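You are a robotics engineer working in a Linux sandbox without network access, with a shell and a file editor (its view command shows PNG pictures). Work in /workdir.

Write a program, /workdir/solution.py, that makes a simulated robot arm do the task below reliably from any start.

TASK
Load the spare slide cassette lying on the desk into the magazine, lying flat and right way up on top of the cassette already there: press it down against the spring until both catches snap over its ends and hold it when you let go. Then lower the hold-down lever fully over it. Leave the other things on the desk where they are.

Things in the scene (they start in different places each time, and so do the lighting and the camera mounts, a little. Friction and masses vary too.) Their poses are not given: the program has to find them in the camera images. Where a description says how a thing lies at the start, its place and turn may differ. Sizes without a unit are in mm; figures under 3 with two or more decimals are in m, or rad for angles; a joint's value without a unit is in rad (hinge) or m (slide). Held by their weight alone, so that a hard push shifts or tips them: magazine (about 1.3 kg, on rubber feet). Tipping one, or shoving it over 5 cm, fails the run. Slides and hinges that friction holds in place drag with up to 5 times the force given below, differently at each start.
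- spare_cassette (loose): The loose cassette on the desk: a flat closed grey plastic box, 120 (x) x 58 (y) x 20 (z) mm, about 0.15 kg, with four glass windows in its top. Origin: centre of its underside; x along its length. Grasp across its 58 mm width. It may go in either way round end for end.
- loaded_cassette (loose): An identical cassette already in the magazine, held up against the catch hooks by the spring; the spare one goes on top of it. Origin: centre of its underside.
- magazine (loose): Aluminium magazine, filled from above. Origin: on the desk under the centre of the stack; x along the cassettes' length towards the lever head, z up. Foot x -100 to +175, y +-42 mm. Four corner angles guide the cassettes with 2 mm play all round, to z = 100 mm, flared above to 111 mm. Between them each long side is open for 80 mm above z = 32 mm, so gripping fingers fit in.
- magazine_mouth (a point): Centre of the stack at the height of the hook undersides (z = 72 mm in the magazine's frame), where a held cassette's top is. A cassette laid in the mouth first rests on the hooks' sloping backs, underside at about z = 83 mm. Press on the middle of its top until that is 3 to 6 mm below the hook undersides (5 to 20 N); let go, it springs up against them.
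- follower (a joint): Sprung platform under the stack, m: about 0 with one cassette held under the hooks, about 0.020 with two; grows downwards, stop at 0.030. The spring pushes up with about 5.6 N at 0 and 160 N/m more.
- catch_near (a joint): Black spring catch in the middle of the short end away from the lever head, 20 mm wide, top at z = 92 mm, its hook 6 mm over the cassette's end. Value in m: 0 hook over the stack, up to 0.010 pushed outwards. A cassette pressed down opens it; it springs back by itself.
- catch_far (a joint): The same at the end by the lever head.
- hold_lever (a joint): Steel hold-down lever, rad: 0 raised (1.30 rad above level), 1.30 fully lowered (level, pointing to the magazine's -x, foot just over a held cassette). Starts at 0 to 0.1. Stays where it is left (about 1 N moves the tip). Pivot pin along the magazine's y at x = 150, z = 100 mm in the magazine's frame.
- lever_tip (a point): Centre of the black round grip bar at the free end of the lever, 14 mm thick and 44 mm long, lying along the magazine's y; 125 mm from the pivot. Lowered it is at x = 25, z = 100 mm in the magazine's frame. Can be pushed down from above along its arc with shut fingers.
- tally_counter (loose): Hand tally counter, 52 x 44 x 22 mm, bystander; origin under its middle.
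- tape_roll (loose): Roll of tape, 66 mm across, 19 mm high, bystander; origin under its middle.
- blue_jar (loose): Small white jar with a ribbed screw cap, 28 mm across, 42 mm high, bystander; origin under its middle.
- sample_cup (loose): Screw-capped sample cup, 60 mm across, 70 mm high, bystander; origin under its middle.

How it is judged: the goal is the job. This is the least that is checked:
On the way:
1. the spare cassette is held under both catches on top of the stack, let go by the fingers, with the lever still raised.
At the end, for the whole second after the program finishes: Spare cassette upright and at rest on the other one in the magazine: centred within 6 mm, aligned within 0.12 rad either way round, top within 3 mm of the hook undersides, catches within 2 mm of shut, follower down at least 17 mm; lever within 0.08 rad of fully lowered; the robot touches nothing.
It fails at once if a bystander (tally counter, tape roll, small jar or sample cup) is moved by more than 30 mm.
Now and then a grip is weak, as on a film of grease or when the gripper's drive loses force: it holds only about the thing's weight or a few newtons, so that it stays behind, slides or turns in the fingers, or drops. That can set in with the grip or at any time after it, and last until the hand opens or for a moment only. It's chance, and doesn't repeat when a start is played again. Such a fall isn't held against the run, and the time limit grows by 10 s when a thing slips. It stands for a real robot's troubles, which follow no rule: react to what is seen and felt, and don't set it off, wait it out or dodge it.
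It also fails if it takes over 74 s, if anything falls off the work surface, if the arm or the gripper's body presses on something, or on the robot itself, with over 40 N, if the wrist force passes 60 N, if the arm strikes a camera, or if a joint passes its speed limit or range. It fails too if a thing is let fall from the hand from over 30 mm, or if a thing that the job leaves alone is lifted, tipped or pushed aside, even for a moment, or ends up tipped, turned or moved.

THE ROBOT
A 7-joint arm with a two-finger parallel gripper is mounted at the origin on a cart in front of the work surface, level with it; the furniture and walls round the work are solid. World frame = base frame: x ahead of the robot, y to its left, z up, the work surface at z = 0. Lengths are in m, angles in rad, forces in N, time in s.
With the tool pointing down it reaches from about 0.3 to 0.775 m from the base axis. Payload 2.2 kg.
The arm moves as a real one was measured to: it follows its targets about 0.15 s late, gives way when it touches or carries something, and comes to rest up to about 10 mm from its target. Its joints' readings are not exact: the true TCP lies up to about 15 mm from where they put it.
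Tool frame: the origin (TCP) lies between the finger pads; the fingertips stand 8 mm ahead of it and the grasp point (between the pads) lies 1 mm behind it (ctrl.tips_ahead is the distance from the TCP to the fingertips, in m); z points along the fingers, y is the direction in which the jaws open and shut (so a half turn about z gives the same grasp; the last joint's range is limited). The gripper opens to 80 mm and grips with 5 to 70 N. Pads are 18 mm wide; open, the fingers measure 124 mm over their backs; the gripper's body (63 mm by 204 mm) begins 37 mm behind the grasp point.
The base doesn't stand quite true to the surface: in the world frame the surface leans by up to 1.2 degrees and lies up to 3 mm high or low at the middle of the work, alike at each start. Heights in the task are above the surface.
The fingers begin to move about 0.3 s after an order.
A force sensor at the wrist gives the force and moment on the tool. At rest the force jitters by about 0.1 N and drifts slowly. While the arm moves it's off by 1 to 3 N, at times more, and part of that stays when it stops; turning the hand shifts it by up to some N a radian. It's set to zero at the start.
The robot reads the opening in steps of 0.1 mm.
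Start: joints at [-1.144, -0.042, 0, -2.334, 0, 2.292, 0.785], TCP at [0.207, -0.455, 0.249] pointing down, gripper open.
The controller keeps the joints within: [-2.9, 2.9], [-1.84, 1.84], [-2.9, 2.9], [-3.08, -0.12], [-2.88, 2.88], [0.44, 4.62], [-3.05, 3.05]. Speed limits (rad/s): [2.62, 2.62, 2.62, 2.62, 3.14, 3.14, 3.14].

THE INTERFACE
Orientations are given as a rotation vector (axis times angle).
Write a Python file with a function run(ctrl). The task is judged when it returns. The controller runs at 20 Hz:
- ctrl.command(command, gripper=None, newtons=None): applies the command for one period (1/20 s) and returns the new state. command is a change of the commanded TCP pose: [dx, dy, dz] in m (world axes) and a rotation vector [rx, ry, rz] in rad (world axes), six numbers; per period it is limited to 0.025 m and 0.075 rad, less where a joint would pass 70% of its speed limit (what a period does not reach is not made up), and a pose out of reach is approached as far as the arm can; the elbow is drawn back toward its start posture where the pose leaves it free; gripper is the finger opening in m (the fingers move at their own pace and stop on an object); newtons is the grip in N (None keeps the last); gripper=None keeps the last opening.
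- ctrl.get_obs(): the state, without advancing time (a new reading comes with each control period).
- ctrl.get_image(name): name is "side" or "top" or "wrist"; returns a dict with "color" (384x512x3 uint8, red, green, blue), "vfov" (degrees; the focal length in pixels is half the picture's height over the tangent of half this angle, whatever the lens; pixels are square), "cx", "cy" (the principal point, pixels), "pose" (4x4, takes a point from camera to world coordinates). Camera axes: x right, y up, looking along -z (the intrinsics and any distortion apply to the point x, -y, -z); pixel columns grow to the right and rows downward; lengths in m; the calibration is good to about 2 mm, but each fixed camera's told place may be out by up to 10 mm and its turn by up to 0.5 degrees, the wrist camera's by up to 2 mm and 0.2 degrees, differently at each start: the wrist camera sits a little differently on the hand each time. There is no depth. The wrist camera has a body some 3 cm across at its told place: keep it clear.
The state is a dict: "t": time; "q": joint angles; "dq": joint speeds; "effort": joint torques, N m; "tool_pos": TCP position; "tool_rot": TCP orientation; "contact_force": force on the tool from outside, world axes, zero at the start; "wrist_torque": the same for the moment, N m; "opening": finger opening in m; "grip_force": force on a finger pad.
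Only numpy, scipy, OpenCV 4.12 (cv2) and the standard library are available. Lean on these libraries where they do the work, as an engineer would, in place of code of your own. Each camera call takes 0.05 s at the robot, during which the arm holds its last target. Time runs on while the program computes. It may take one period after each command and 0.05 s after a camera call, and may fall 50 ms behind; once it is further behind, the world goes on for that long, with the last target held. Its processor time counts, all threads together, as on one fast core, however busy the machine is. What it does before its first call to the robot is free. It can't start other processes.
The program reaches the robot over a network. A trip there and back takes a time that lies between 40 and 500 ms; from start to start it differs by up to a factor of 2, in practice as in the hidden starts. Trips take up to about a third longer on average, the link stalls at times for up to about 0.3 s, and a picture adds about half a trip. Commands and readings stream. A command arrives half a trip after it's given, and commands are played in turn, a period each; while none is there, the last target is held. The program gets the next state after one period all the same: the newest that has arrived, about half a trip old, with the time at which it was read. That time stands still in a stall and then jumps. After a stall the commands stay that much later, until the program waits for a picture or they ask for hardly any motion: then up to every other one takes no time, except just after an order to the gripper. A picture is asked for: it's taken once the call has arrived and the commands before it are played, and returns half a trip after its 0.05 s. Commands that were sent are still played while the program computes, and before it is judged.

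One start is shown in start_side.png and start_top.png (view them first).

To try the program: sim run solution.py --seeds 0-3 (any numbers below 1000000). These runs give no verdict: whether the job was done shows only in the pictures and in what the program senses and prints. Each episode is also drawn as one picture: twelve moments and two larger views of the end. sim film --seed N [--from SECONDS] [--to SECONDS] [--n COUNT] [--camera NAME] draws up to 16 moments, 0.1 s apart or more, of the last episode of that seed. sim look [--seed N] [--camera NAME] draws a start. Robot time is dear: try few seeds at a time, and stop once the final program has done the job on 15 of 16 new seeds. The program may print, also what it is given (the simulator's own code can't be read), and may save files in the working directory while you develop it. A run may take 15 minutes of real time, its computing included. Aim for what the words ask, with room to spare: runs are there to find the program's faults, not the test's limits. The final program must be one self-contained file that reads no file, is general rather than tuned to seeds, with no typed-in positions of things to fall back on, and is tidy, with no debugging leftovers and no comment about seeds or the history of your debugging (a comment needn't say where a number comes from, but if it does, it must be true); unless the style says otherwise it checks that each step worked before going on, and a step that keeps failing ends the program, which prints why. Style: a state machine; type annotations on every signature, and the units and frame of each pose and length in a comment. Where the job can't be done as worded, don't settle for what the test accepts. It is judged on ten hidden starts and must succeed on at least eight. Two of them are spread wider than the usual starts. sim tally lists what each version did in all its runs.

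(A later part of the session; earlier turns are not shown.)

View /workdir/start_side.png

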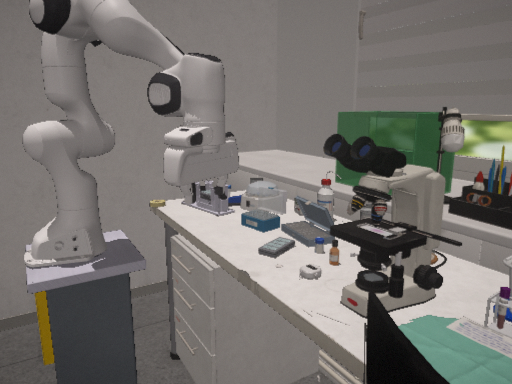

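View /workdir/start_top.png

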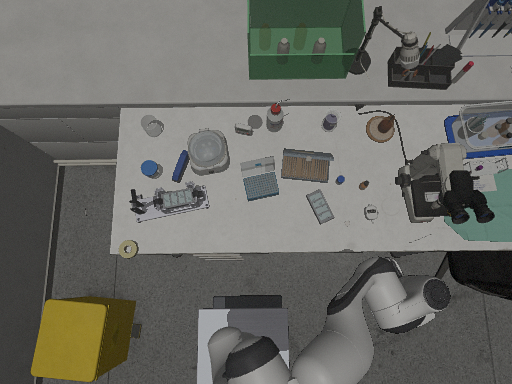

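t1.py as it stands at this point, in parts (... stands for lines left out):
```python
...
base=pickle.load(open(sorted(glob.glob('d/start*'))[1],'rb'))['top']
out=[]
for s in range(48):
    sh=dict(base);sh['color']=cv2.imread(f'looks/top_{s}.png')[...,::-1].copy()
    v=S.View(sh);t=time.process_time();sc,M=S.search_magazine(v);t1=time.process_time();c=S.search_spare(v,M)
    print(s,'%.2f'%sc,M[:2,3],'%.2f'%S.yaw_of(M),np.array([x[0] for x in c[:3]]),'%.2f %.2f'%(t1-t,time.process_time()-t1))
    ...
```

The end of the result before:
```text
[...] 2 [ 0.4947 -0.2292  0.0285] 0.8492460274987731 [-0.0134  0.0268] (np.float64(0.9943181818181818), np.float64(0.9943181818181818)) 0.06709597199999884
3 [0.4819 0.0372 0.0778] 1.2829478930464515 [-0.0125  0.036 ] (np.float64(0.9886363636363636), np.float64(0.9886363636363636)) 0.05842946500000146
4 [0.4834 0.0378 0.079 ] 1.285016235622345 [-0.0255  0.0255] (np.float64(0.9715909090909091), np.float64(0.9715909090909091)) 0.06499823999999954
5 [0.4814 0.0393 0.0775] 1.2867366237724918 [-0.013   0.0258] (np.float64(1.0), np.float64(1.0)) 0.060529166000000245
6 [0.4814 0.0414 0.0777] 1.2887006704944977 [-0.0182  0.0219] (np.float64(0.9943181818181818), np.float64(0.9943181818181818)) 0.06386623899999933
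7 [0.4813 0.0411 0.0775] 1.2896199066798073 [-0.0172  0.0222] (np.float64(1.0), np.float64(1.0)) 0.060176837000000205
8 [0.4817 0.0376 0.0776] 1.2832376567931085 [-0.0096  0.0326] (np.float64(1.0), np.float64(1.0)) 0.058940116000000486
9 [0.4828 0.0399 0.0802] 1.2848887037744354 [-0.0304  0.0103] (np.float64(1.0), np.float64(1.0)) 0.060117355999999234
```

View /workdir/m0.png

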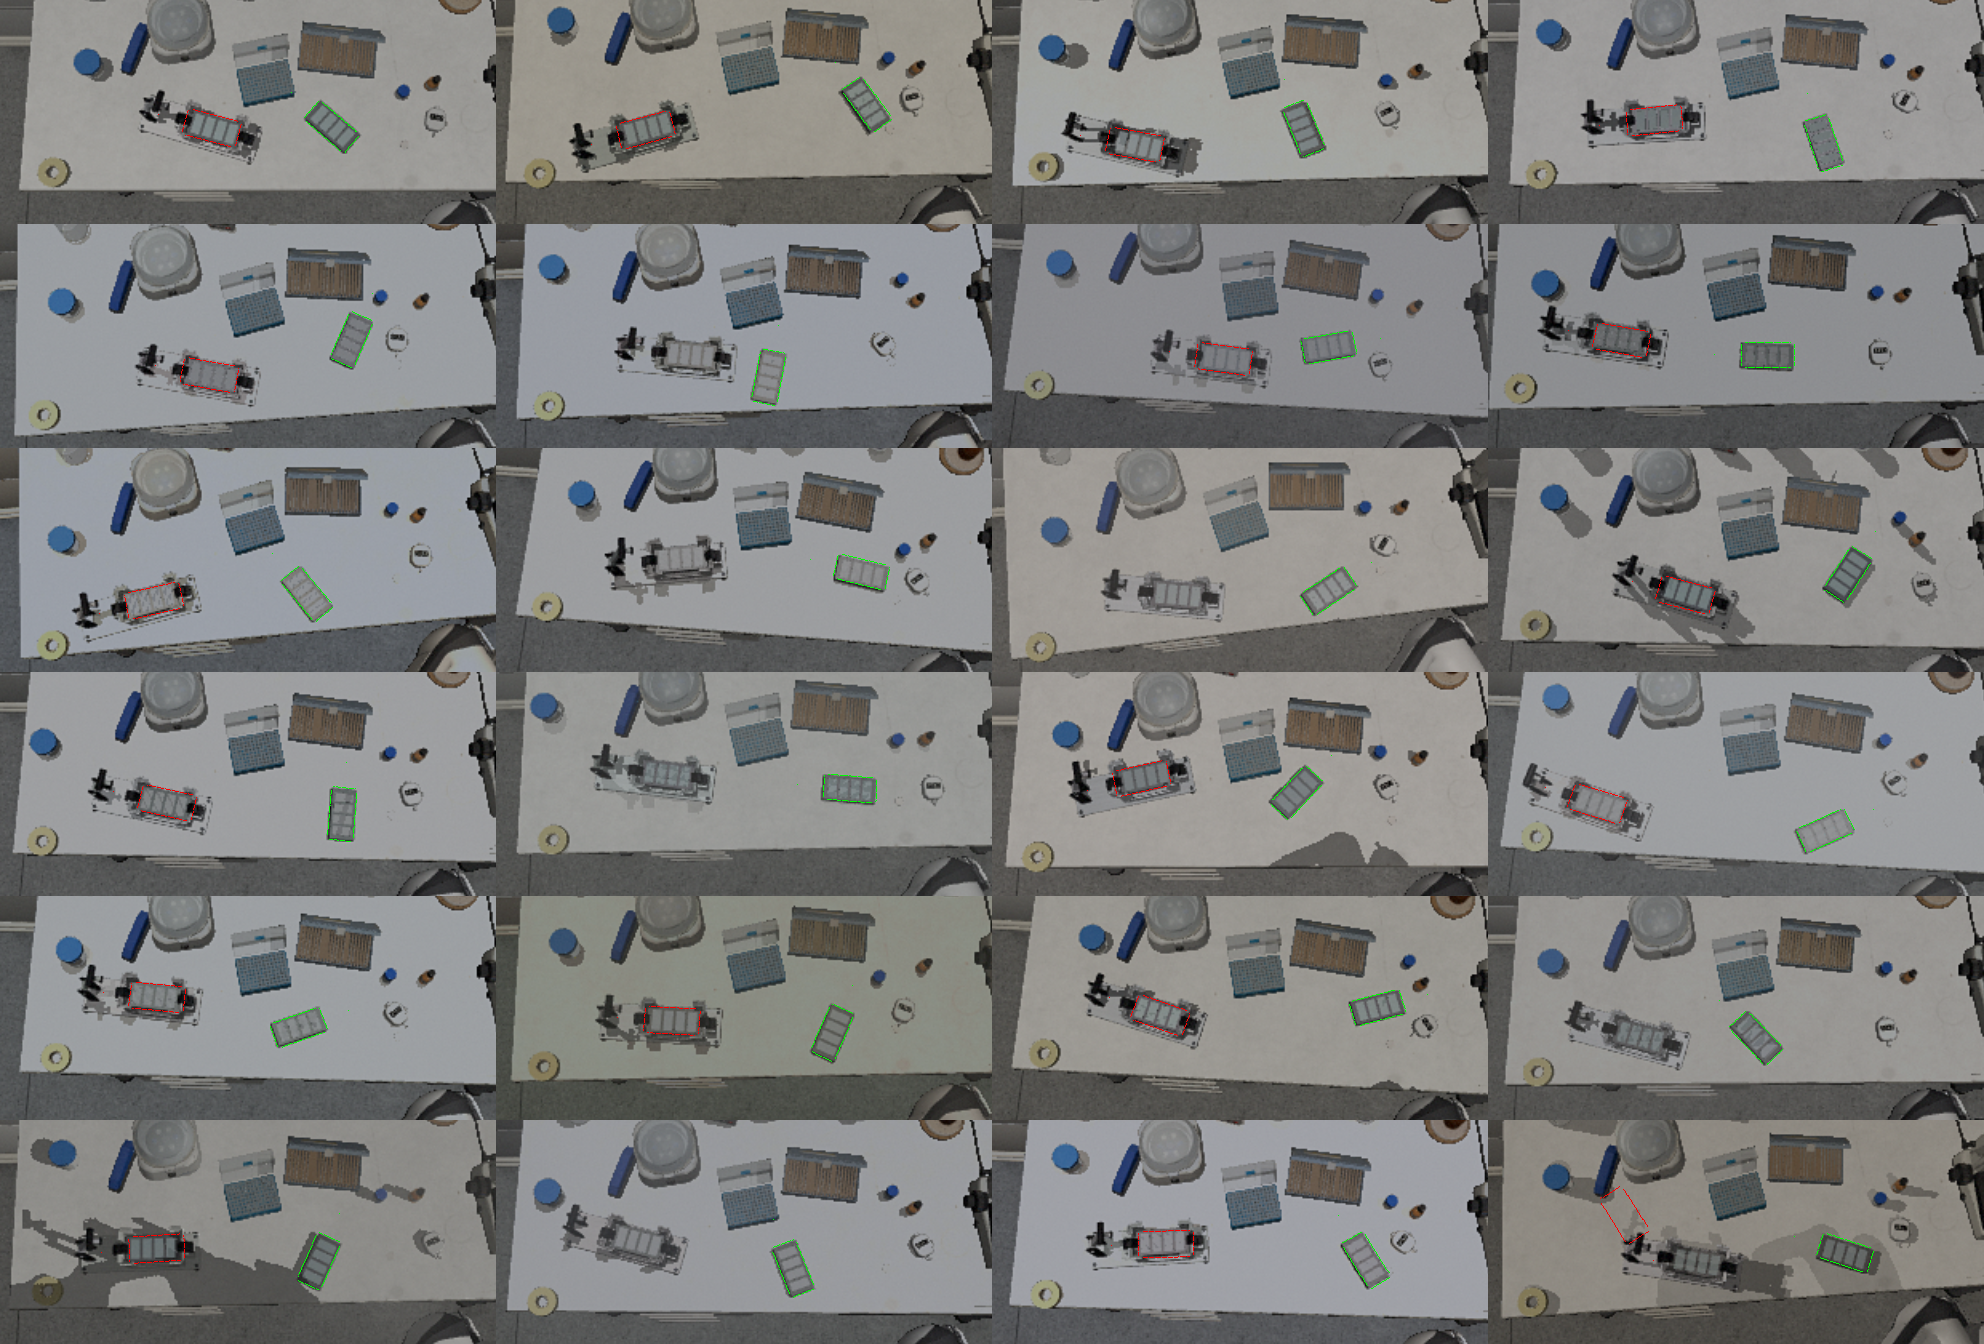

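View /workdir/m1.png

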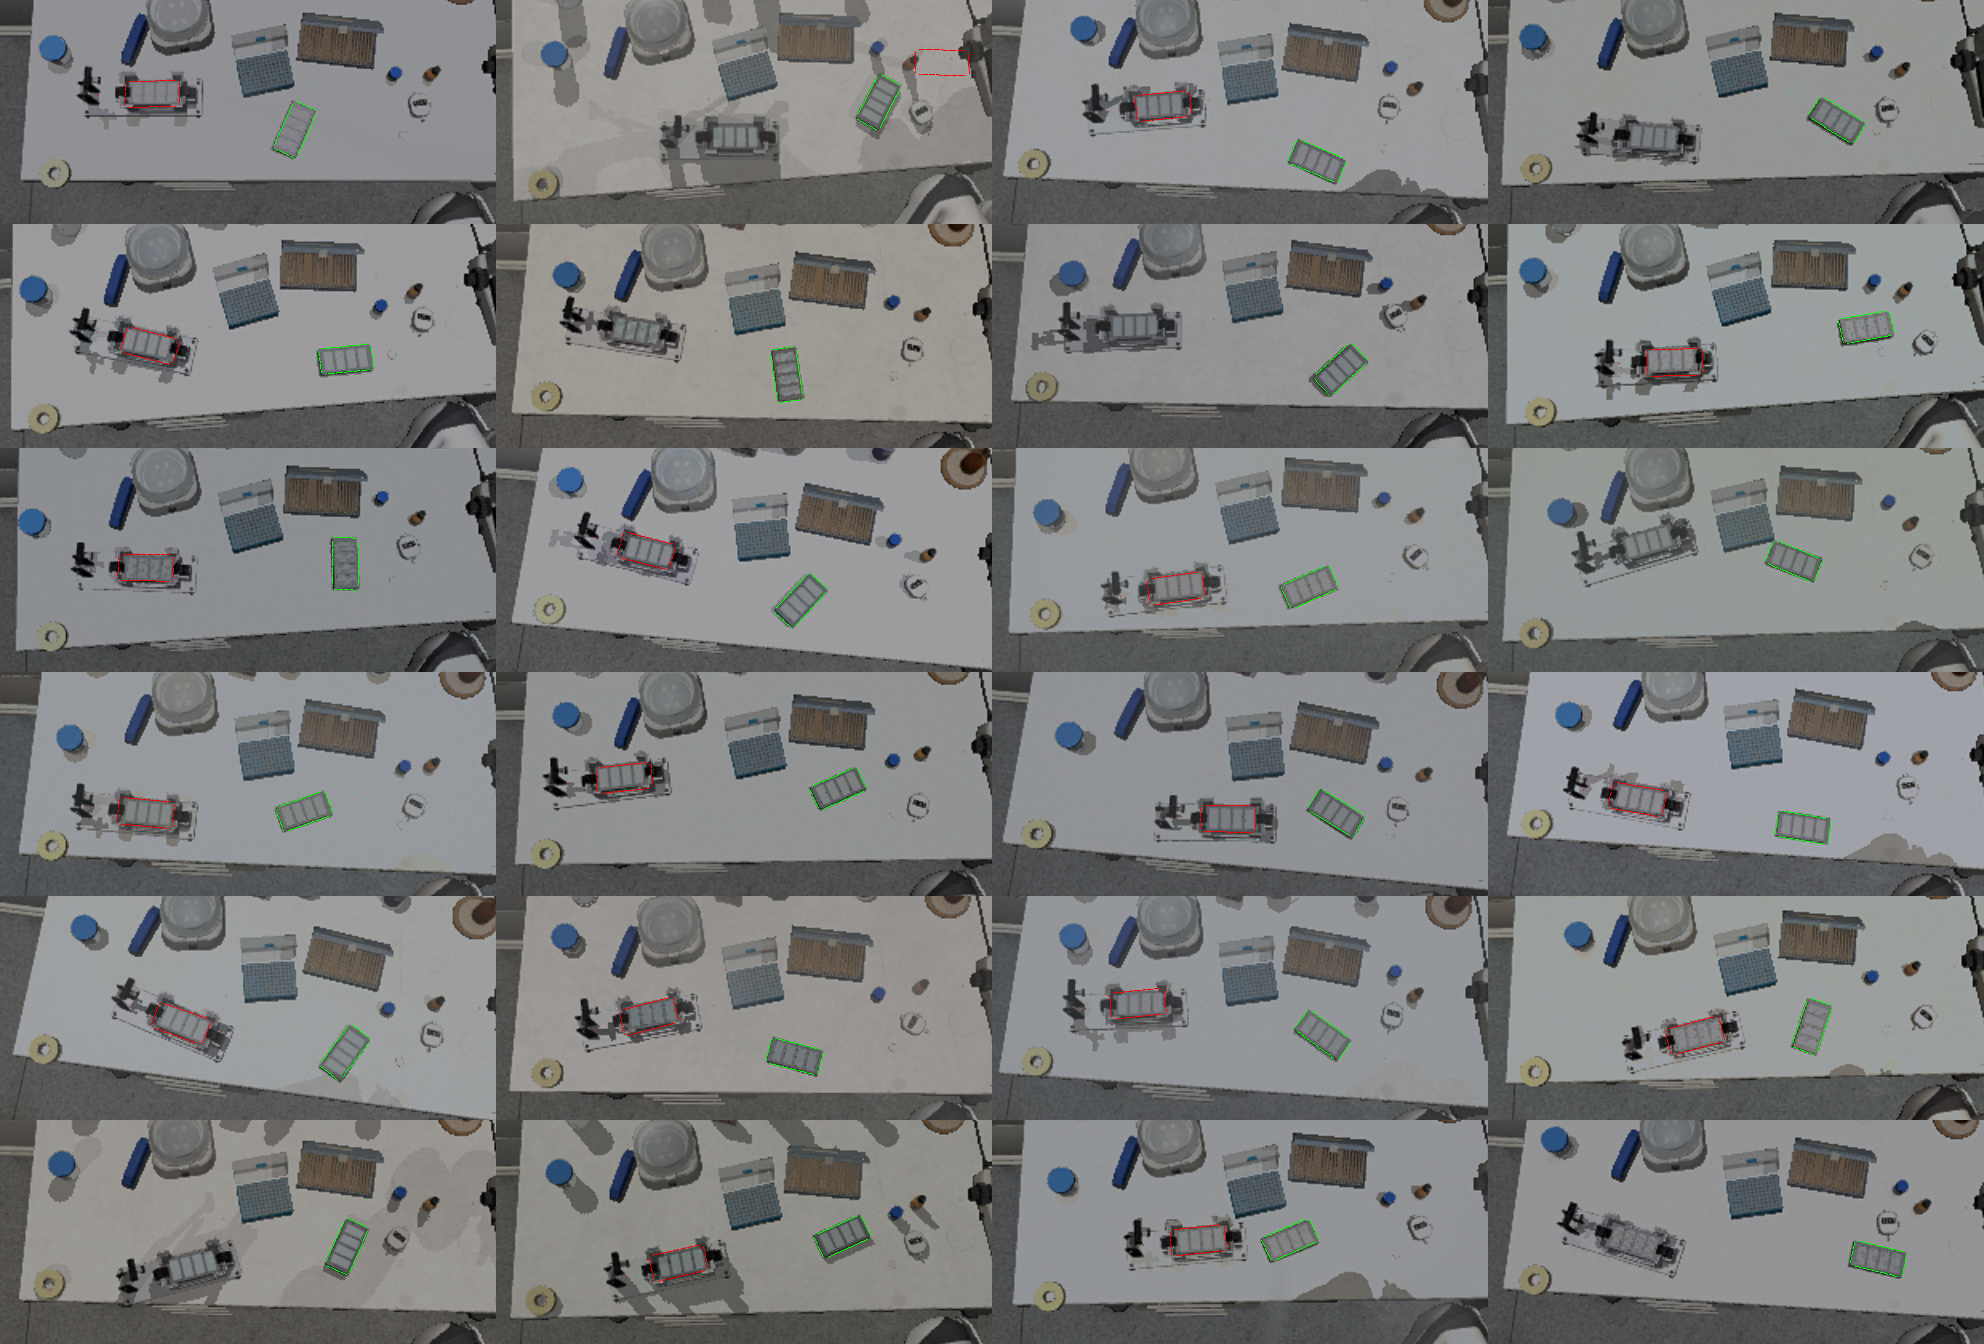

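```bash
cd /workdir; python3 - <<'E'
s=open('part1.py').read()
a=s.index('def search_magazine');b=s.index('def search_spare')
s=s[:a]+'''def search_magazine(view: View) -> list[tuple[float, Array]]:
    """(Score, rough pose) of what looks like the magazine in the top view, best first.

    The layout of the black catches and grip bar proposes poses; the edges of the cassette
    between the catches confirm and sharpen them.
    """
    dark = cv2.GaussianBlur(blackness(view, 15), (0, 0), 1.0)
    catch_x, catch_z = 0.069, 0.085                             # m, magazine frame
    blobs = np.argwhere((dark == ndimage.maximum_filter(dark, 5)) & (dark > 0.3))
    near_catches = view.on_plane(blobs[:, ::-1], catch_z)
    near_catches = near_catches[within_reach(near_catches)]
    if not len(near_catches):
        return []
    black = [grid([x - 0.005, x + 0.005], [-0.005, 0.005], catch_z) for x in (-catch_x, catch_x)]
    black.append(bar_centre(LEVER_RAISED - 0.05) + grid([0.0], [-0.012, 0.0, 0.012], 0.0))
    light = [grid([-0.039, -0.013, 0.013, 0.039], [-0.012, 0.012], HOOK_Z),
             grid([-catch_x, catch_x], [-0.028, 0.028], catch_z),
             grid([-0.11, 0.0, 0.11], [-0.075, 0.075], 0.0)]
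    yaws = np.arange(-np.pi, np.pi, 0.04)
    layouts = []
    for yaw in yaws:
        parts = (apply(pose(yaw=yaw), part.reshape(-1, 3) - (-catch_x, 0.0, catch_z)) for part in black + light)
        levels = [sample(dark, view.project(near_catches[:, None] + part)).mean(axis=1) for part in parts]
        layouts.append((np.min(levels[:3], axis=0) + np.mean(levels[:3], axis=0)) / 2 - np.max(levels[3:], axis=0))
    layout, which = np.max(layouts, axis=0), np.argmax(layouts, axis=0)
    results = []
    for i in np.argsort(-layout)[:8]:
        stack = pose(near_catches[i], yaws[which[i]]) @ pose((catch_x, 0.0, HOOK_Z - catch_z))
        edges, stack = search_cassette(view, stack, (0.01, 0.01), 0.002, np.linspace(-0.09, 0.09, 7), 1)[0]
        results.append((float(layout[i]) + edges, raised(stack, -HOOK_Z)))
    return sorted(results, key=lambda result: -result[0])


'''+s[b:]
open('part1.py','w').write(s)
E
cat > part2.py <<'E'


def lever_angle(view: View, magazine: Array) -> float | None:
    """The lever's angle (rad) above level, from where the ends of its black bar are in a wrist view."""
    dark = blackness(view, 61)
    angles = np.arange(-0.1, LEVER_RAISED, 0.01)
    ends = grid(np.linspace(-0.007, 0.007, 9), [-0.018, -0.014, 0.014, 0.018], 0.0).reshape(-1, 3)
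    pixels = view.project(apply(magazine, np.array([bar_centre(angle) + ends for angle in angles])))
    scores = (sample(dark, pixels) * view.contains(pixels)).mean(axis=1)
    return float(angles[scores.argmax()]) if scores.max() > 0.5 else None


# ---------------------------------------------------------------------------- grasp planning

def columns(points: Array, height: float) -> Array:
    """Points (m) that fill upright columns of the given height (m) over the given points."""
    return (points.reshape(-1, 1, 3) + np.linspace(0, height, int(height / 0.012) + 2)[:, None] * (0, 0, 1)).reshape(-1, 3)


def magazine_solid() -> Array:
    """Points (m, magazine frame) that fill the foot, the guides, the catches and the raised lever."""
    blocks = ((-0.100, 0.175, 0.042, 0.012), (-0.070, 0.070, 0.040, FLARE_Z),
              (-0.090, 0.090, 0.014, 0.092), (0.080, 0.170, 0.024, 0.230))      # x from, x to, half y, top
    return np.vstack([columns(grid(np.linspace(x0, x1, 18), np.linspace(-y, y, 9), 0.0), top)
                      for x0, x1, y, top in blocks])


def clutter_around(view: View, cassette: Array) -> Array:
    """Points (m, world) that fill the things which the top view shows round a cassette on the desk.

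    There is no depth: what is coloured or outlined counts as low clutter, amber glass as a bottle.
    """
    span = np.arange(-0.17, 0.171, 0.004)
    local = grid(span, span, 0.0)
    points = apply(cassette, local)
    pixels = view.project(points)
    tint = sample(view.log, pixels)
    tint -= tint.mean(axis=2, keepdims=True)
    tint -= np.median(tint, axis=(0, 1))
    beside = (np.abs(local[..., 0]) > LENGTH / 2 + 0.012) | (np.abs(local[..., 1]) > WIDTH / 2 + 0.012)
    value = view.rgb.max(axis=2)
    outline = cv2.morphologyEx(value, cv2.MORPH_BLACKHAT, np.ones((5, 5), np.uint8)) / (value + 10.0)
    low = beside & ((np.linalg.norm(tint, axis=2) > 0.2) | (sample(outline, pixels) > 0.4))
    amber = ndimage.binary_dilation(tint[..., 0] - tint[..., 2] > 0.75, iterations=2)
    feet = points - (0.0, 0.0, THICKNESS)
    return np.vstack([columns(feet[low], 0.042), columns(feet[amber], 0.070)])


def clearance(tool: Array, opening: float, obstacles: Array) -> float:
    """Least distance (m) from the hand at a pose to the obstacle points (m, world); negative inside."""
    boxes = [((0.0, 0.0, -0.138), (0.032, 0.102, 0.100)),       # body: centre, half size (m, tool frame)
             ((0.066, -0.023, -0.085), (0.016, 0.016, 0.016))]  # wrist camera
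    for side in (-1, 1):
        boxes.append(((0.0, side * (opening / 2 + 0.011), -0.024), (0.011, 0.011, 0.014)))      # finger
        boxes.append(((0.0, side * (opening / 2 + 0.008), -0.001), (PAD_HALF, 0.008, 0.009)))   # its tip
    local = apply(np.linalg.inv(tool), obstacles)
    return min(float((np.abs(local - centre) - half).max(axis=1).min(initial=1.0)) for centre, half in boxes)


def wrist_turn(tool: Array) -> float:
    """Roughly how far (rad) the last joint is from the middle of its range at a tool pose."""
    turn = yaw_of(tool) - np.arctan2(tool[1, 3], tool[0, 3]) - np.pi / 4
    return float((turn + np.pi) % (2 * np.pi) - np.pi)


def camera_clears_lever(tool: Array) -> bool:
    """Whether the wrist camera stays short of the raised lever's foot (tool pose in the magazine frame)."""
    return bool(apply(tool, np.array([0.066, -0.023, -0.085]))[0] < 0.060)


GRASP_OPENING = 0.072           # m
USUAL_LEAN = 0.2                # rad; keeps the wrist camera away from the raised lever
GOOD_CLEARANCE = 0.008          # m


def plan_grasp(cassette: Array, obstacles: Array) -> tuple[Array, float]:
    """The tool pose nearest to a central grasp that keeps clear of the obstacles, and its clearance (m)."""
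    obstacles = obstacles[np.linalg.norm(obstacles[:, :2] - cassette[:2, 3], axis=1) < 0.19]
    options = []
    for end, offset, lean in itertools.product((0.0, np.pi), (0.0, -0.008, 0.008, -0.016, 0.016, -0.024),
                                               (USUAL_LEAN, 0.35, 0.5)):
        height = 0.0035 + TIPS_AHEAD * np.cos(lean) + PAD_HALF * np.sin(lean)   # TCP over the underside
        grip = hand((offset, 0.0, height - THICKNESS), lean=lean)
        tool = cassette @ pose(yaw=end) @ grip
        if abs(wrist_turn(tool)) < 2.65 and camera_clears_lever(grip):
            options.append((abs(offset) / 0.01 + lean / 0.15 + abs(wrist_turn(tool) - 0.6) / 2, tool))
    best = (options[0][1], -np.inf)
    for _, tool in sorted(options, key=lambda option: option[0]):
        room = clearance(tool, GRASP_OPENING, obstacles)
        if room > best[1] + 0.002:
            best = (tool, room)
        if best[1] >= GOOD_CLEARANCE:
            break
    return best


# ---------------------------------------------------------------------------- arm

PERIOD = 0.05                   # s
GRIP_FORCE = 40.0               # N


class Arm:
    """Smooth moves, with an integral trim against the joints' friction and sag."""

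    def __init__(self, ctrl: Any) -> None:
        self.ctrl = ctrl
        self.state = ctrl.get_obs()
        self.goal = self.tool           # where the tool is wanted
        self.sent = self.tool           # what the controller was told: the goal plus the trim
        self.trim = np.zeros(6)         # m and rad, world axes
        self.forces = deque([self.state["contact_force"]], maxlen=3)

    @property
    def tool(self) -> Array:
        """The tool pose by the joint readings."""
        return displaced(np.eye(4), np.r_[self.state["tool_pos"], self.state["tool_rot"]])

    @property
    def force(self) -> Array:
        """Smoothed force on the tool (N, world axes)."""
        return np.mean(self.forces, axis=0)

    @property
    def opening(self) -> float:
        """Gap between the fingers (m)."""
        return float(self.state["opening"])

    def step(self, goal: Array, learn: Array | None = None, **gripper: float) -> None:
        """One control period towards goal; learn (6x6) picks the errors that the trim takes up."""
        self.goal = goal
        target = displaced(goal, self.trim)
        before = self.state["t"]
        self.state = self.ctrl.command(difference(target, self.sent), **gripper)
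        self.sent = target
        if self.state["t"] == before:   # the link has stalled
            return
        self.forces.append(self.state["contact_force"])
        if learn is not None:
            limit = np.repeat((0.015, 0.06), 3)
            self.trim = np.clip(self.trim + 0.1 * learn @ difference(goal, self.tool), -limit, limit)

    def wait(self, seconds: float) -> None:
        """Hold the goal for a time (s)."""
        for _ in range(round(seconds / PERIOD)):
            self.step(self.goal)

    def move(self, goal: Array, speed: float = 0.3, stop: Callable[[], bool] | None = None) -> bool:
        """Go straight to goal, at up to speed (m/s). False if stop() cut the move short.

        The hand turns the way round that keeps the last joint within its range.
        """
        start = self.goal
        bearings = [np.arctan2(tool[1, 3], tool[0, 3]) for tool in (start, goal)]
        spin = wrist_turn(goal) - wrist_turn(start) + bearings[1] - bearings[0]
        rest = difference(pose(yaw=-spin) @ goal, start)[3:]
        shift = goal[:3, 3] - start[:3, 3]
        seconds = 1.5 * max(np.linalg.norm(shift) / speed, np.hypot(spin, np.linalg.norm(rest)) / 1.35, 0.3)
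        count = int(np.ceil(seconds / PERIOD))
        for i in range(1, count + 1):
            share = (i / count) ** 2 * (3 - 2 * i / count)
            between = displaced(start, share * np.r_[shift, rest])
            self.trim *= 0.97
            self.step(displaced(between, np.array([0, 0, 0, 0, 0, share * spin])))
            if stop and stop():
                return False
        return True

    def settle(self, tolerance: float = 0.001, seconds: float = 1.5) -> None:
        """Trim until the tool rests within tolerance (m) of the goal, for at most a time (s)."""
        self.wait(0.3)
        for _ in range(round(seconds / PERIOD)):
            error = difference(self.goal, self.tool)
            still = np.abs(self.state["dq"]).max() < 0.03
            if still and max(np.linalg.norm(error[:3]), 0.08 * np.linalg.norm(error[3:])) < tolerance:
                return
            self.step(self.goal, np.eye(6))

    def feel(self, path: Sequence[Array], speed: float, limit: float, base: Array | None = None) -> bool:
        """Follow a path of poses slowly (m/s), trimming across it.

        False if the force moved by more than limit (N) from base (N; the present force if None);
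        the tool then stays where it met the obstacle.
        """
        base = self.force if base is None else base
        for goal in path:
            start = self.goal
            change = difference(goal, start)
            length = max(np.linalg.norm(change[:3]), 1e-6)
            across = np.eye(6)
            across[:3, :3] -= np.outer(change[:3], change[:3]) / length ** 2
            count = int(np.ceil(max(length / speed, np.linalg.norm(change[3:]) / 0.3) / PERIOD))
            for i in range(1, count + 1):
                self.step(displaced(start, change * i / count), across)
                if np.linalg.norm(self.force - base) > limit:
                    return self.give_way()
        for _ in range(6):              # the arm trails its target
            self.step(self.goal, across)
            if np.linalg.norm(self.force - base) > limit:
                return self.give_way()
        return True

    def give_way(self) -> bool:
        """Take the goal back to where the tool is, and report the move as unfinished."""
        self.step(displaced(self.goal, np.clip(difference(self.tool, self.goal), -0.02, 0.02)))
        self.wait(0.15)
        return False

    def fingers(self, opening: float, newtons: float = GRIP_FORCE, wait: bool = True) -> None:
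        """Order an opening (m) and, if asked, wait until the fingers have stopped."""
        self.step(self.goal, gripper=opening, newtons=newtons)
        if wait:
            self.wait(0.4)
            self.await_fingers()

    def await_fingers(self) -> None:
        """Wait until the fingers have stopped."""
        readings = deque(maxlen=4)
        for _ in range(60):
            before = self.state["t"]
            self.step(self.goal)
            if self.state["t"] > before:
                readings.append(self.opening)
            if len(readings) == readings.maxlen and np.ptp(readings) < 0.0003:
                return

    def look(self, camera: str = "wrist") -> View:
        """Take a picture, and read the state that goes with it."""
        view = View(self.ctrl.get_image(camera))
        self.state = self.ctrl.get_obs()
        return view


# ---------------------------------------------------------------------------- the job

class State(Enum):
    FIND_MAGAZINE = auto()
    SURVEY_MAGAZINE = auto()
    FIND_SPARE = auto()
    SIGHT_SPARE = auto()
    GRASP = auto()
    CARRY = auto()
    LAY = auto()
    PUT_BACK = auto()
    RECOVER = auto()
    INSPECT = auto()
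    PRESS = auto()
    LOWER_LEVER = auto()
    CHECK_LEVER = auto()
    DONE = auto()


class Failure(Exception):
    """The job can't go on."""


MAX_VISITS = 5                  # of one state
TRAVEL_Z = 0.21                 # m, TCP height at which the hand's body passes over the raised lever
CARRY_Z = 0.145                 # m, magazine frame: top of the carried cassette


class Job:
    """The state machine: each state is a method that does a step, checks it and names the next state."""

    def __init__(self, ctrl: Any) -> None:
        self.arm = Arm(ctrl)
        self.park = self.arm.tool           # out of the top camera's way
        self.top: View | None = None        # latest top view
        self.magazine = np.eye(4)
        self.spare = np.eye(4)              # the spare cassette, where it last lay
        self.clutter = np.empty((0, 3))     # m, world
        self.grasp = np.eye(4)              # tool pose
        self.held = np.eye(4)               # cassette pose in the tool frame
        self.reason = ""                    # why a step last had to be repeated

    def run(self) -> None:
        """Step through the states until the job is done or one of them keeps failing."""
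        state, visits = State.FIND_MAGAZINE, Counter()
        while state is not State.DONE:
            visits[state] += 1
            if visits[state] > MAX_VISITS:
                raise Failure(f"{state.name} keeps failing: {self.reason}")
            print(f"{self.arm.state['t']:5.1f} s  {state.name}")
            state = getattr(self, state.name.lower())()

    def retry(self, reason: str, state: State) -> State:
        """Note why a step failed, and name the state that deals with it."""
        self.reason = reason
        print(f"         {reason}")
        return state

    def stack(self, z: float) -> Array:
        """Pose of a cassette centred in the magazine with its top at height z (m, magazine frame)."""
        return self.magazine @ pose((0.0, 0.0, z))

    def in_magazine(self, frame: Array) -> Array:
        """A world pose in the magazine's frame."""
        return np.linalg.inv(self.magazine) @ frame

    def rise(self, z: float = TRAVEL_Z) -> None:
        """Go straight up to a TCP height (m) over the desk, if the tool is lower."""
        missing = z - self.in_magazine(self.arm.goal)[2, 3]
        if missing > 0.005:
            self.arm.move(raised(self.arm.goal, missing), 0.25)

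    def find_magazine(self) -> State:
        """Get the magazine's rough pose from the top camera."""
        self.top = self.arm.look("top")
        matches = search_magazine(self.top)
        if not matches or matches[0][0] < 0.4:
            return self.retry("no magazine in the top view", State.FIND_MAGAZINE)
        self.magazine = matches[0][1]
        return State.SURVEY_MAGAZINE

    def survey_magazine(self) -> State:
        """Measure the magazine by the cassette in it, from afar and then from where the hand will work."""
        for x, z, shift, tolerance in ((-0.03, TRAVEL_Z, 0.04, 0.01), (-0.012, 0.125, 0.012, 0.004)):
            self.arm.move(self.magazine @ hand((x, 0.0, z), lean=0.1), 0.4 if z == TRAVEL_Z else 0.2)
            self.arm.settle(tolerance)
            loaded = locate_cassette(self.arm.look(), [self.stack(HOOK_Z)], shift, 0.15)
            if loaded is None or tilt_of(loaded) > 0.12:
                self.rise()
                self.arm.move(self.park)
                self.top = None
                return self.retry("the wrist camera doesn't see the loaded cassette", State.FIND_MAGAZINE)
            self.magazine = loaded @ pose((0.0, 0.0, -HOOK_Z))
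            print('DBG mag', loaded[:3, 3], yaw_of(loaded), loaded[:2, 2])
        return State.FIND_SPARE

    def find_spare(self) -> State:
        """Get the spare cassette's rough pose, and the clutter round it, from the top camera."""
        if self.top is None:
            self.rise()
            self.arm.move(self.park, 0.45)
            self.top = self.arm.look("top")
        top, self.top = self.top, None
        matches = search_spare(top, self.magazine)
        if not matches or matches[0][0] < 0.35:
            return self.retry("no cassette lies face up on the desk", State.FIND_SPARE)
        self.spare = matches[0][1]
        self.clutter = clutter_around(top, self.spare)
        return State.SIGHT_SPARE

    def obstacles(self) -> Array:
        """Points (m, world) that the hand must keep clear of while it grasps."""
        return np.vstack([self.clutter, apply(self.magazine, magazine_solid())])

    def sight_spare(self) -> State:
        """Measure the spare cassette with the wrist camera and choose the grasp."""
        grasp, _ = plan_grasp(self.spare, self.obstacles())
        self.arm.fingers(GRASP_OPENING, wait=False)
        self.rise(0.18)
        self.arm.move(hand((*self.spare[:2, 3], 0.17), yaw_of(grasp), 0.1), 0.4)
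        self.arm.settle(0.01)
        seen = locate_cassette(self.arm.look(), [self.spare], 0.04, 0.2)
        if seen is None:
            return self.retry("the wrist camera doesn't see the spare cassette", State.FIND_SPARE)
        self.clutter = self.clutter + seen[:3, 3] - self.spare[:3, 3]
        print('DBG spare', seen[:3, 3], seen[:3, 3] - self.spare[:3, 3], yaw_of(seen), seen[:2, 2])
        self.spare = seen
        self.grasp, room = plan_grasp(self.spare, self.obstacles())
        print('DBG grasp', (np.linalg.inv(seen) @ self.grasp)[:3, 3], self.grasp[2, 0], room)
        return State.GRASP

    def grasp_spare(self) -> State:
        """Close in on the cassette, measure it once more, and grip it."""
        arm = self.arm
        above = raised(self.grasp, 0.045)
        arm.move(raised(above, max(arm.goal[2, 3] - above[2, 3] - 0.1, 0.0)), 0.2)
        arm.move(above, 0.2) if difference(above, arm.goal)[2] < -0.001 else None
        arm.settle(0.002)
        seen = locate_cassette(arm.look(), [self.spare], 0.012, 0.08)
        if seen is None:
            return self.retry("lost sight of the spare cassette", State.SIGHT_SPARE)
        print('DBG again', difference(seen, self.spare))
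        self.grasp = seen @ np.linalg.inv(self.spare) @ self.grasp
        self.spare = seen
        if not arm.feel([raised(self.grasp, 0.025), self.grasp], 0.045, 7.0):
            return self.retry("the hand met something on the way down", State.SIGHT_SPARE)
        print('DBG at grasp', difference(self.grasp, arm.tool))
        arm.fingers(0.0)
        print('DBG grip', arm.opening, arm.state['grip_force'], arm.force)
        if not self.holding():
            arm.fingers(GRASP_OPENING)
            return self.retry("the fingers didn't close on the cassette's width", State.SIGHT_SPARE)
        self.held = facing(np.linalg.inv(arm.tool) @ self.spare, np.eye(4))
        return State.CARRY

    def holding(self) -> bool:
        """Whether the fingers are as far apart as the cassette is wide."""
        return -0.004 < self.arm.opening - WIDTH < 0.008

    def measure_held(self) -> bool:
        """Update the cassette's pose in the hand. False if it isn't seen there."""
        view = self.arm.look()
        expected = self.arm.tool @ self.held
        guesses = [expected @ pose((0.0, 0.0, -drop), pitch=pitch)
                   for drop, pitch in ((0.0, 0.0), (0.008, 0.0), (0.004, 0.25), (0.004, -0.25))]
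        seen = locate_cassette(view, guesses, 0.012, 0.06, 0.3)
        if seen is None or not self.holding():
            return False
        print('DBG held', difference(np.linalg.inv(self.arm.tool) @ seen, self.held), fit_cassette(view, seen)[1:])
        self.held = np.linalg.inv(self.arm.tool) @ seen
        return True

    def tool_for(self, cassette: Array) -> Array:
        """The tool pose that puts the held cassette at a pose."""
        return cassette @ np.linalg.inv(self.held)

    def carry(self) -> State:
        """Lift the cassette and take it over the magazine's mouth."""
        arm = self.arm

        def dropped() -> bool:
            return not self.holding()

        lift = CARRY_Z - self.in_magazine(self.spare)[2, 3]
        over = self.tool_for(self.stack(CARRY_Z - 0.005))
        if not (arm.move(raised(arm.goal, lift), 0.2, dropped) and arm.move(over, 0.28, dropped)):
            return self.retry("the cassette slipped out of the fingers", State.RECOVER)
        return State.LAY

    def lay(self) -> State:
        """Lower the cassette between the guides onto the hooks' backs, and let go."""
        arm = self.arm
        arm.settle(0.003)
        if not self.measure_held():
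            return self.retry("the cassette isn't seen in the hand", State.PUT_BACK if self.holding() else State.RECOVER)
        if not camera_clears_lever(self.in_magazine(self.tool_for(self.stack(LAID_Z)))):
            return self.retry("the cassette has turned in the fingers", State.PUT_BACK)
        arm.move(self.tool_for(self.stack(FLARE_Z + THICKNESS + 0.005)), 0.1)
        arm.settle()
        print('DBG hover', difference(arm.goal, arm.tool), arm.trim)
        base = arm.force
        ok = arm.feel([self.tool_for(self.stack(LAID_Z))], 0.03, 6.0)
        reached = self.in_magazine(arm.tool @ self.held)
        print('DBG laid', ok, reached[:3, 3], yaw_of(reached), arm.force - base)
        if reached[2, 3] > LAID_Z + 0.008:
            arm.move(self.tool_for(self.stack(CARRY_Z)), 0.1)
            return self.retry("the cassette caught on the guides", State.LAY)
        arm.fingers(FULL_OPENING)
        return State.INSPECT

    def put_back(self) -> State:
        """Set a badly held cassette down where it came from."""
        raise Failure("put back")

    def recover(self) -> State:
        """Look for a cassette that has left the fingers."""
        self.arm.fingers(FULL_OPENING, wait=False)
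        return State.FIND_SPARE

    def inspect(self) -> State:
        """See from above whether the cassette lies in the mouth or is latched."""
        arm = self.arm
        arm.move(self.magazine @ hand((-0.012, 0.0, 0.14), lean=0.1), 0.15)
        arm.settle(0.006)
        seen = locate_cassette(arm.look(), [self.stack(z) for z in (LAID_Z, HOOK_Z, 0.088)], 0.015, 0.12)
        if seen is None:
            return self.retry("no cassette is seen in the magazine", State.RECOVER)
        local = self.in_magazine(seen)
        print('DBG inspect', local[:3, 3], yaw_of(local), local[:2, 2])
        if abs(local[2, 3] - HOOK_Z) < 0.003 and tilt_of(local) < 0.05:
            return State.LOWER_LEVER
        self.spare = seen
        return State.PRESS

    def press(self) -> State:
        """Press the middle of the cassette's top below the hooks with shut fingers."""
        arm = self.arm

        def tips_at(z: float) -> Array:
            return self.magazine @ hand((-0.002, 0.0, z + TIPS_AHEAD), yaw=0.1)

        arm.fingers(0.0, 20.0, wait=False)
        arm.move(tips_at(self.in_magazine(self.spare)[2, 3] + 0.015), 0.1)
        arm.settle(0.0015)
        arm.await_fingers()
        base = arm.force
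        aim = HOOK_Z - 0.0045
        z = aim
        for _ in range(3):
            free = arm.feel([tips_at(z)], 0.03, 24.0, base)
            seen = locate_cassette(arm.look(), [self.stack(aim)], 0.006, 0.06, 0.3)
            top = self.in_magazine(seen)[2, 3] if seen is not None else self.in_magazine(arm.tool)[2, 3] - TIPS_AHEAD
            print('DBG press', free, seen is not None, top, self.in_magazine(arm.tool)[:3, 3], arm.force - base, None if seen is None else self.in_magazine(seen)[:2, 2])
            if not free or top < HOOK_Z - 0.003:
                break
            z -= min(top - aim, 0.008)
        arm.move(tips_at(HOOK_Z + 0.015), 0.06)
        arm.fingers(0.06, wait=False)
        return State.INSPECT

    def lower_lever(self) -> State:
        """Push the lever down along its arc with the edge of the shut fingertips."""
        arm = self.arm

        def pushing(angle: float) -> Array:
            back = np.array([np.sin(angle), 0.0, np.cos(angle)])
            edge = bar_centre(angle) + 0.007 * back + 0.004 * np.cross((0, 1, 0), back)
            return self.magazine @ hand(edge + (PAD_HALF, 0.0, TIPS_AHEAD))

        start = pushing(LEVER_RAISED + 0.1)
        over = 0.255
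        arm.fingers(0.0, 20.0, wait=False)
        arm.move(self.magazine @ hand((-0.012, 0.0, over)), 0.3)
        arm.move(raised(start, over - self.in_magazine(start)[2, 3]), 0.3)
        arm.settle(0.003)
        base = arm.force
        if not arm.feel([start], 0.06, 8.0):
            return self.retry("the fingers met the lever on the way behind it", State.LOWER_LEVER)
        ok = arm.feel([pushing(angle) for angle in np.linspace(LEVER_RAISED, 0.1, 13)], 0.06, 14.0, base)
        print('DBG arc', ok, self.in_magazine(arm.tool)[:3, 3], arm.force - base)
        ok = arm.feel([pushing(0.0), raised(pushing(0.0), -0.015)], 0.025, 11.0, base)
        print('DBG end', ok, self.in_magazine(arm.tool)[:3, 3], arm.force - base)
        return State.CHECK_LEVER

    def check_lever(self) -> State:
        """Lift the hand away and see that the lever lies level."""
        self.arm.move(self.magazine @ hand((0.035, 0.0, 0.18)), 0.15)
        self.arm.fingers(0.06, wait=False)
        self.arm.settle(0.006)
        angle = lever_angle(self.arm.look(), self.magazine)
        print('DBG lever', angle)
        if angle is None or angle > 0.05:
            return self.retry("the lever isn't seen fully lowered", State.LOWER_LEVER)
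        return State.DONE


def run(ctrl: Any) -> None:
    """Do the job, and print why if it can't be finished."""
    try:
        Job(ctrl).run()
        print("Done: the spare cassette is latched and the lever is lowered.")
    except Failure as failure:
        print(f"Stopped: {failure}")
E
sed -i 's/    GRASP = auto/    GRASP_SPARE = auto/; s/State.GRASP$/State.GRASP_SPARE/' part2.py
cat > wrap.py <<'E'

_run = run
def run(ctrl):
    import pickle, time
    np.set_printoptions(precision=4, suppress=True, linewidth=170)
    class P:
        log=[]; ims=[]
        def get_obs(s): return ctrl.get_obs()
        def command(s,c,**k):
            o=ctrl.command(c,**k); s.log.append((np.array(c),k,o)); return o
        def get_image(s,n):
            im=ctrl.get_image(n); s.ims.append(dict(im,name=n,obs=ctrl.get_obs())); return im
    p=P()
    try: _run(p)
    finally:
        name='/workdir/d/run_%d.pkl'%(time.time()*1000%1e9)
        print(name); pickle.dump((p.ims,p.log),open(name,'wb'))
E
cat > t1.py <<'E'
from u import *
import dev as S, time,sys
base=pickle.load(open(sorted(glob.glob('d/start*'))[1],'rb'))['top']
out=[]
for s in range(48):
    sh=dict(base);sh['color']=cv2.imread(f'looks/top_{s}.png')[...,::-1].copy()
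    v=S.View(sh);t=time.process_time();m=S.search_magazine(v);sc,M=m[0];t1=time.process_time();c=S.search_spare(v,M)
    other=[a for a,b in m if np.abs(S.difference(b,M)).max()>.2 or np.abs(S.difference(b,M)[:3]).max()>.03]
    C=c[0][1];cl=S.clutter_around(v,C);t2=time.process_time();g,room=S.plan_grasp(C,np.vstack([cl,S.apply(M,S.magazine_solid())]))
    print(s,'%.2f %.2f'%(sc,max(other+[-1])),M[:2,3],'%.2f'%S.yaw_of(M),'off %.3f lean %.2f room %.3f'%((np.linalg.inv(C)@g)[0,3],g[2,0],room),'%.2f %.2f'%(t1-t,time.process_time()-t2))
    im=cv2.resize(sh['color'][...,::-1],None,fx=1.6,fy=1.6)
    def dots(P,col):
        for p in v.project(P): cv2.circle(im,tuple(np.rint(p*1.6+.3).astype(int)),0,col,1)
    dots(S.apply(M@S.pose((0,0,.072)),np.vstack([S.OUTER_EDGES[:,:3],[[.12,0,0]]])),(0,0,255))
    dots(cl[abs(cl[:,2]-.021)<.002],(255,0,255));dots(cl[cl[:,2]>.065]-[0,0,.05],(0,255,255))
    dots(S.apply(g,S.rectangle(0,.063,.204)[:,:3]-[0,0,.038]),(0,255,0))
    out.append(im[208:432,160:656])
for k in (0,1):cv2.imwrite(f'm{k}.png',np.vstack([np.hstack(out[24*k+i:24*k+i+4]) for i in range(0,24,4)]))
E
cat part1.py part2.py wrap.py > dev.py; OMP_NUM_THREADS=1 python3 t1.py
```

View /workdir/m0.png

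```text
0 1.05 0.66 [0.4441 0.033 ] 1.27 off 0.000 lean 0.20 room 0.019 0.13 0.00
1 1.16 0.69 [0.446  0.1669] 1.82 off 0.000 lean 0.20 room 0.002 0.15 0.01
2 1.00 0.65 [0.4124 0.1799] 1.35 off 0.000 lean 0.20 room 0.036 0.14 0.00
3 0.96 0.48 [0.4677 0.1283] 1.57 off 0.000 lean 0.20 room 0.047 0.14 0.00
4 0.96 0.65 [0.3878 0.0357] 1.38 off -0.000 lean 0.20 room 0.011 0.18 0.00
5 0.94 0.63 [0.4398 0.076 ] 1.44 off -0.024 lean 0.20 room 0.002 0.15 0.04
6 0.95 0.51 [ 0.4281 -0.0137] 1.46 off 0.000 lean 0.20 room 0.012 0.18 0.00
7 0.97 0.66 [0.4795 0.2187] 1.39 off 0.000 lean 0.20 room 0.011 0.14 0.00
8 0.88 0.60 [0.3917 0.1642] 1.79 off -0.000 lean 0.20 room 0.007 0.16 0.01
9 0.57 0.51 [ 0.2372 -0.6307] -1.65 off -0.000 lean 0.20 room 0.010 0.15 0.00
10 0.92 0.52 [0.4017 0.0958] 1.47 off 0.008 lean 0.20 room 0.005 0.14 0.01
11 0.97 0.55 [0.4057 0.0659] 1.24 off 0.000 lean 0.20 room 0.018 0.16 0.00
12 1.05 0.61 [0.4378 0.1429] 1.32 off 0.000 lean 0.20 room 0.028 0.16 0.00
13 0.84 0.46 [0.5025 0.1264] 1.40 off 0.000 lean 0.20 room 0.028 0.15 0.00
14 0.92 0.53 [0.5001 0.166 ] 1.78 off 0.000 lean 0.20 room 0.002 0.16 0.03
15 0.80 0.48 [0.4369 0.2525] 1.26 off 0.016 lean 0.20 room 0.011 0.16 0.00
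16 1.01 0.52 [0.5081 0.1663] 1.46 off 0.016 lean 0.20 room 0.009 0.17 0.01
17 1.02 0.60 [0.454  0.1112] 1.47 off 0.000 lean 0.20 room 0.023 0.16 0.00
18 0.91 0.59 [0.4652 0.1381] 1.26 off 0.000 lean 0.20 room 0.009 0.17 0.00
19 0.83 0.59 [0.4169 0.1678] 1.29 off -0.000 lean 0.20 room 0.023 0.16 0.00
20 1.19 0.43 [0.4465 0.167 ] 1.53 off 0.000 lean 0.20 room 0.019 0.20 0.00
21 0.52 0.51 [ 0.2639 -0.6031] -1.61 off 0.000 lean 0.20 room 0.024 0.16 0.00
22 0.97 0.58 [0.459  0.1272] 1.53 off -0.024 lean 0.34 room 0.010 0.17 0.01
23 1.05 0.56 [0.4143 0.0455] 1.40 off 0.024 lean 0.20 room 0.011 0.17 0.01
24 1.05 0.56 [0.5245 0.1635] 1.54 off -0.000 lean 0.20 room 0.016 0.22 0.00
25 0.98 0.49 [ 0.4254 -0.0212] 1.56 off 0.000 lean 0.20 room 0.009 0.15 0.00
26 0.53 0.44 [ 0.2496 -0.6082] -1.65 off 0.008 lean 0.20 room 0.010 0.15 0.00
27 0.53 0.52 [ 0.3077 -0.6047] -1.65 off -0.000 lean 0.20 room 0.019 0.16 0.00
28 1.00 0.61 [0.4661 0.1764] 1.34 off -0.000 lean 0.20 room 0.005 0.17 0.01
29 0.95 0.59 [0.4942 0.1946] 1.38 off 0.000 lean 0.20 room 0.052 0.16 0.00
30 1.03 0.65 [0.5033 0.1894] 1.55 off 0.000 lean 0.20 room 0.028 0.15 0.00
31 0.99 0.55 [0.4302 0.0976] 1.58 off 0.000 lean 0.20 room 0.002 0.17 0.03
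32 1.14 0.55 [0.4646 0.1752] 1.54 off 0.000 lean 0.20 room 0.018 0.21 0.00
33 1.01 0.56 [0.5019 0.1656] 1.30 off 0.000 lean 0.20 room 0.016 0.20 0.00
34 0.88 0.51 [0.4242 0.0947] 1.67 off 0.000 lean 0.20 room 0.017 0.15 0.00
35 0.86 0.50 [0.5227 0.1532] 1.87 off 0.000 lean 0.20 room 0.012 0.15 0.00
36 1.02 0.47 [0.4195 0.1764] 1.46 off 0.016 lean 0.20 room 0.010 0.17 0.00
37 1.06 0.69 [0.5013 0.2298] 1.66 off -0.000 lean 0.20 room 0.010 0.20 0.00
38 1.03 0.50 [ 0.4041 -0.0209] 1.57 off -0.000 lean 0.20 room 0.016 0.16 0.00
39 1.04 0.52 [0.4439 0.1655] 1.38 off 0.016 lean 0.20 room 0.007 0.16 0.01
40 1.04 0.91 [0.4478 0.0977] 1.19 off 0.000 lean 0.20 room 0.023 0.15 0.00
41 0.83 0.44 [0.465  0.1595] 1.76 off -0.000 lean 0.20 room 0.027 0.18 0.00
42 0.98 0.42 [0.4928 0.1792] 1.62 off -0.000 lean 0.20 room 0.019 0.17 0.00
43 1.02 0.65 [0.4248 0.0431] 1.79 off 0.000 lean 0.20 room 0.024 0.17 0.00
44 0.91 0.65 [0.4089 0.0805] 1.81 off 0.000 lean 0.20 room 0.015 0.17 0.00
45 1.22 0.40 [0.4134 0.0965] 1.78 off 0.000 lean 0.20 room 0.008 0.16 0.00
46 1.10 0.54 [0.4619 0.0453] 1.60 off 0.024 lean 0.34 room 0.010 0.16 0.03
47 0.79 0.51 [0.4646 0.1835] 1.24 off 0.024 lean 0.20 room 0.005 0.16 0.02
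```

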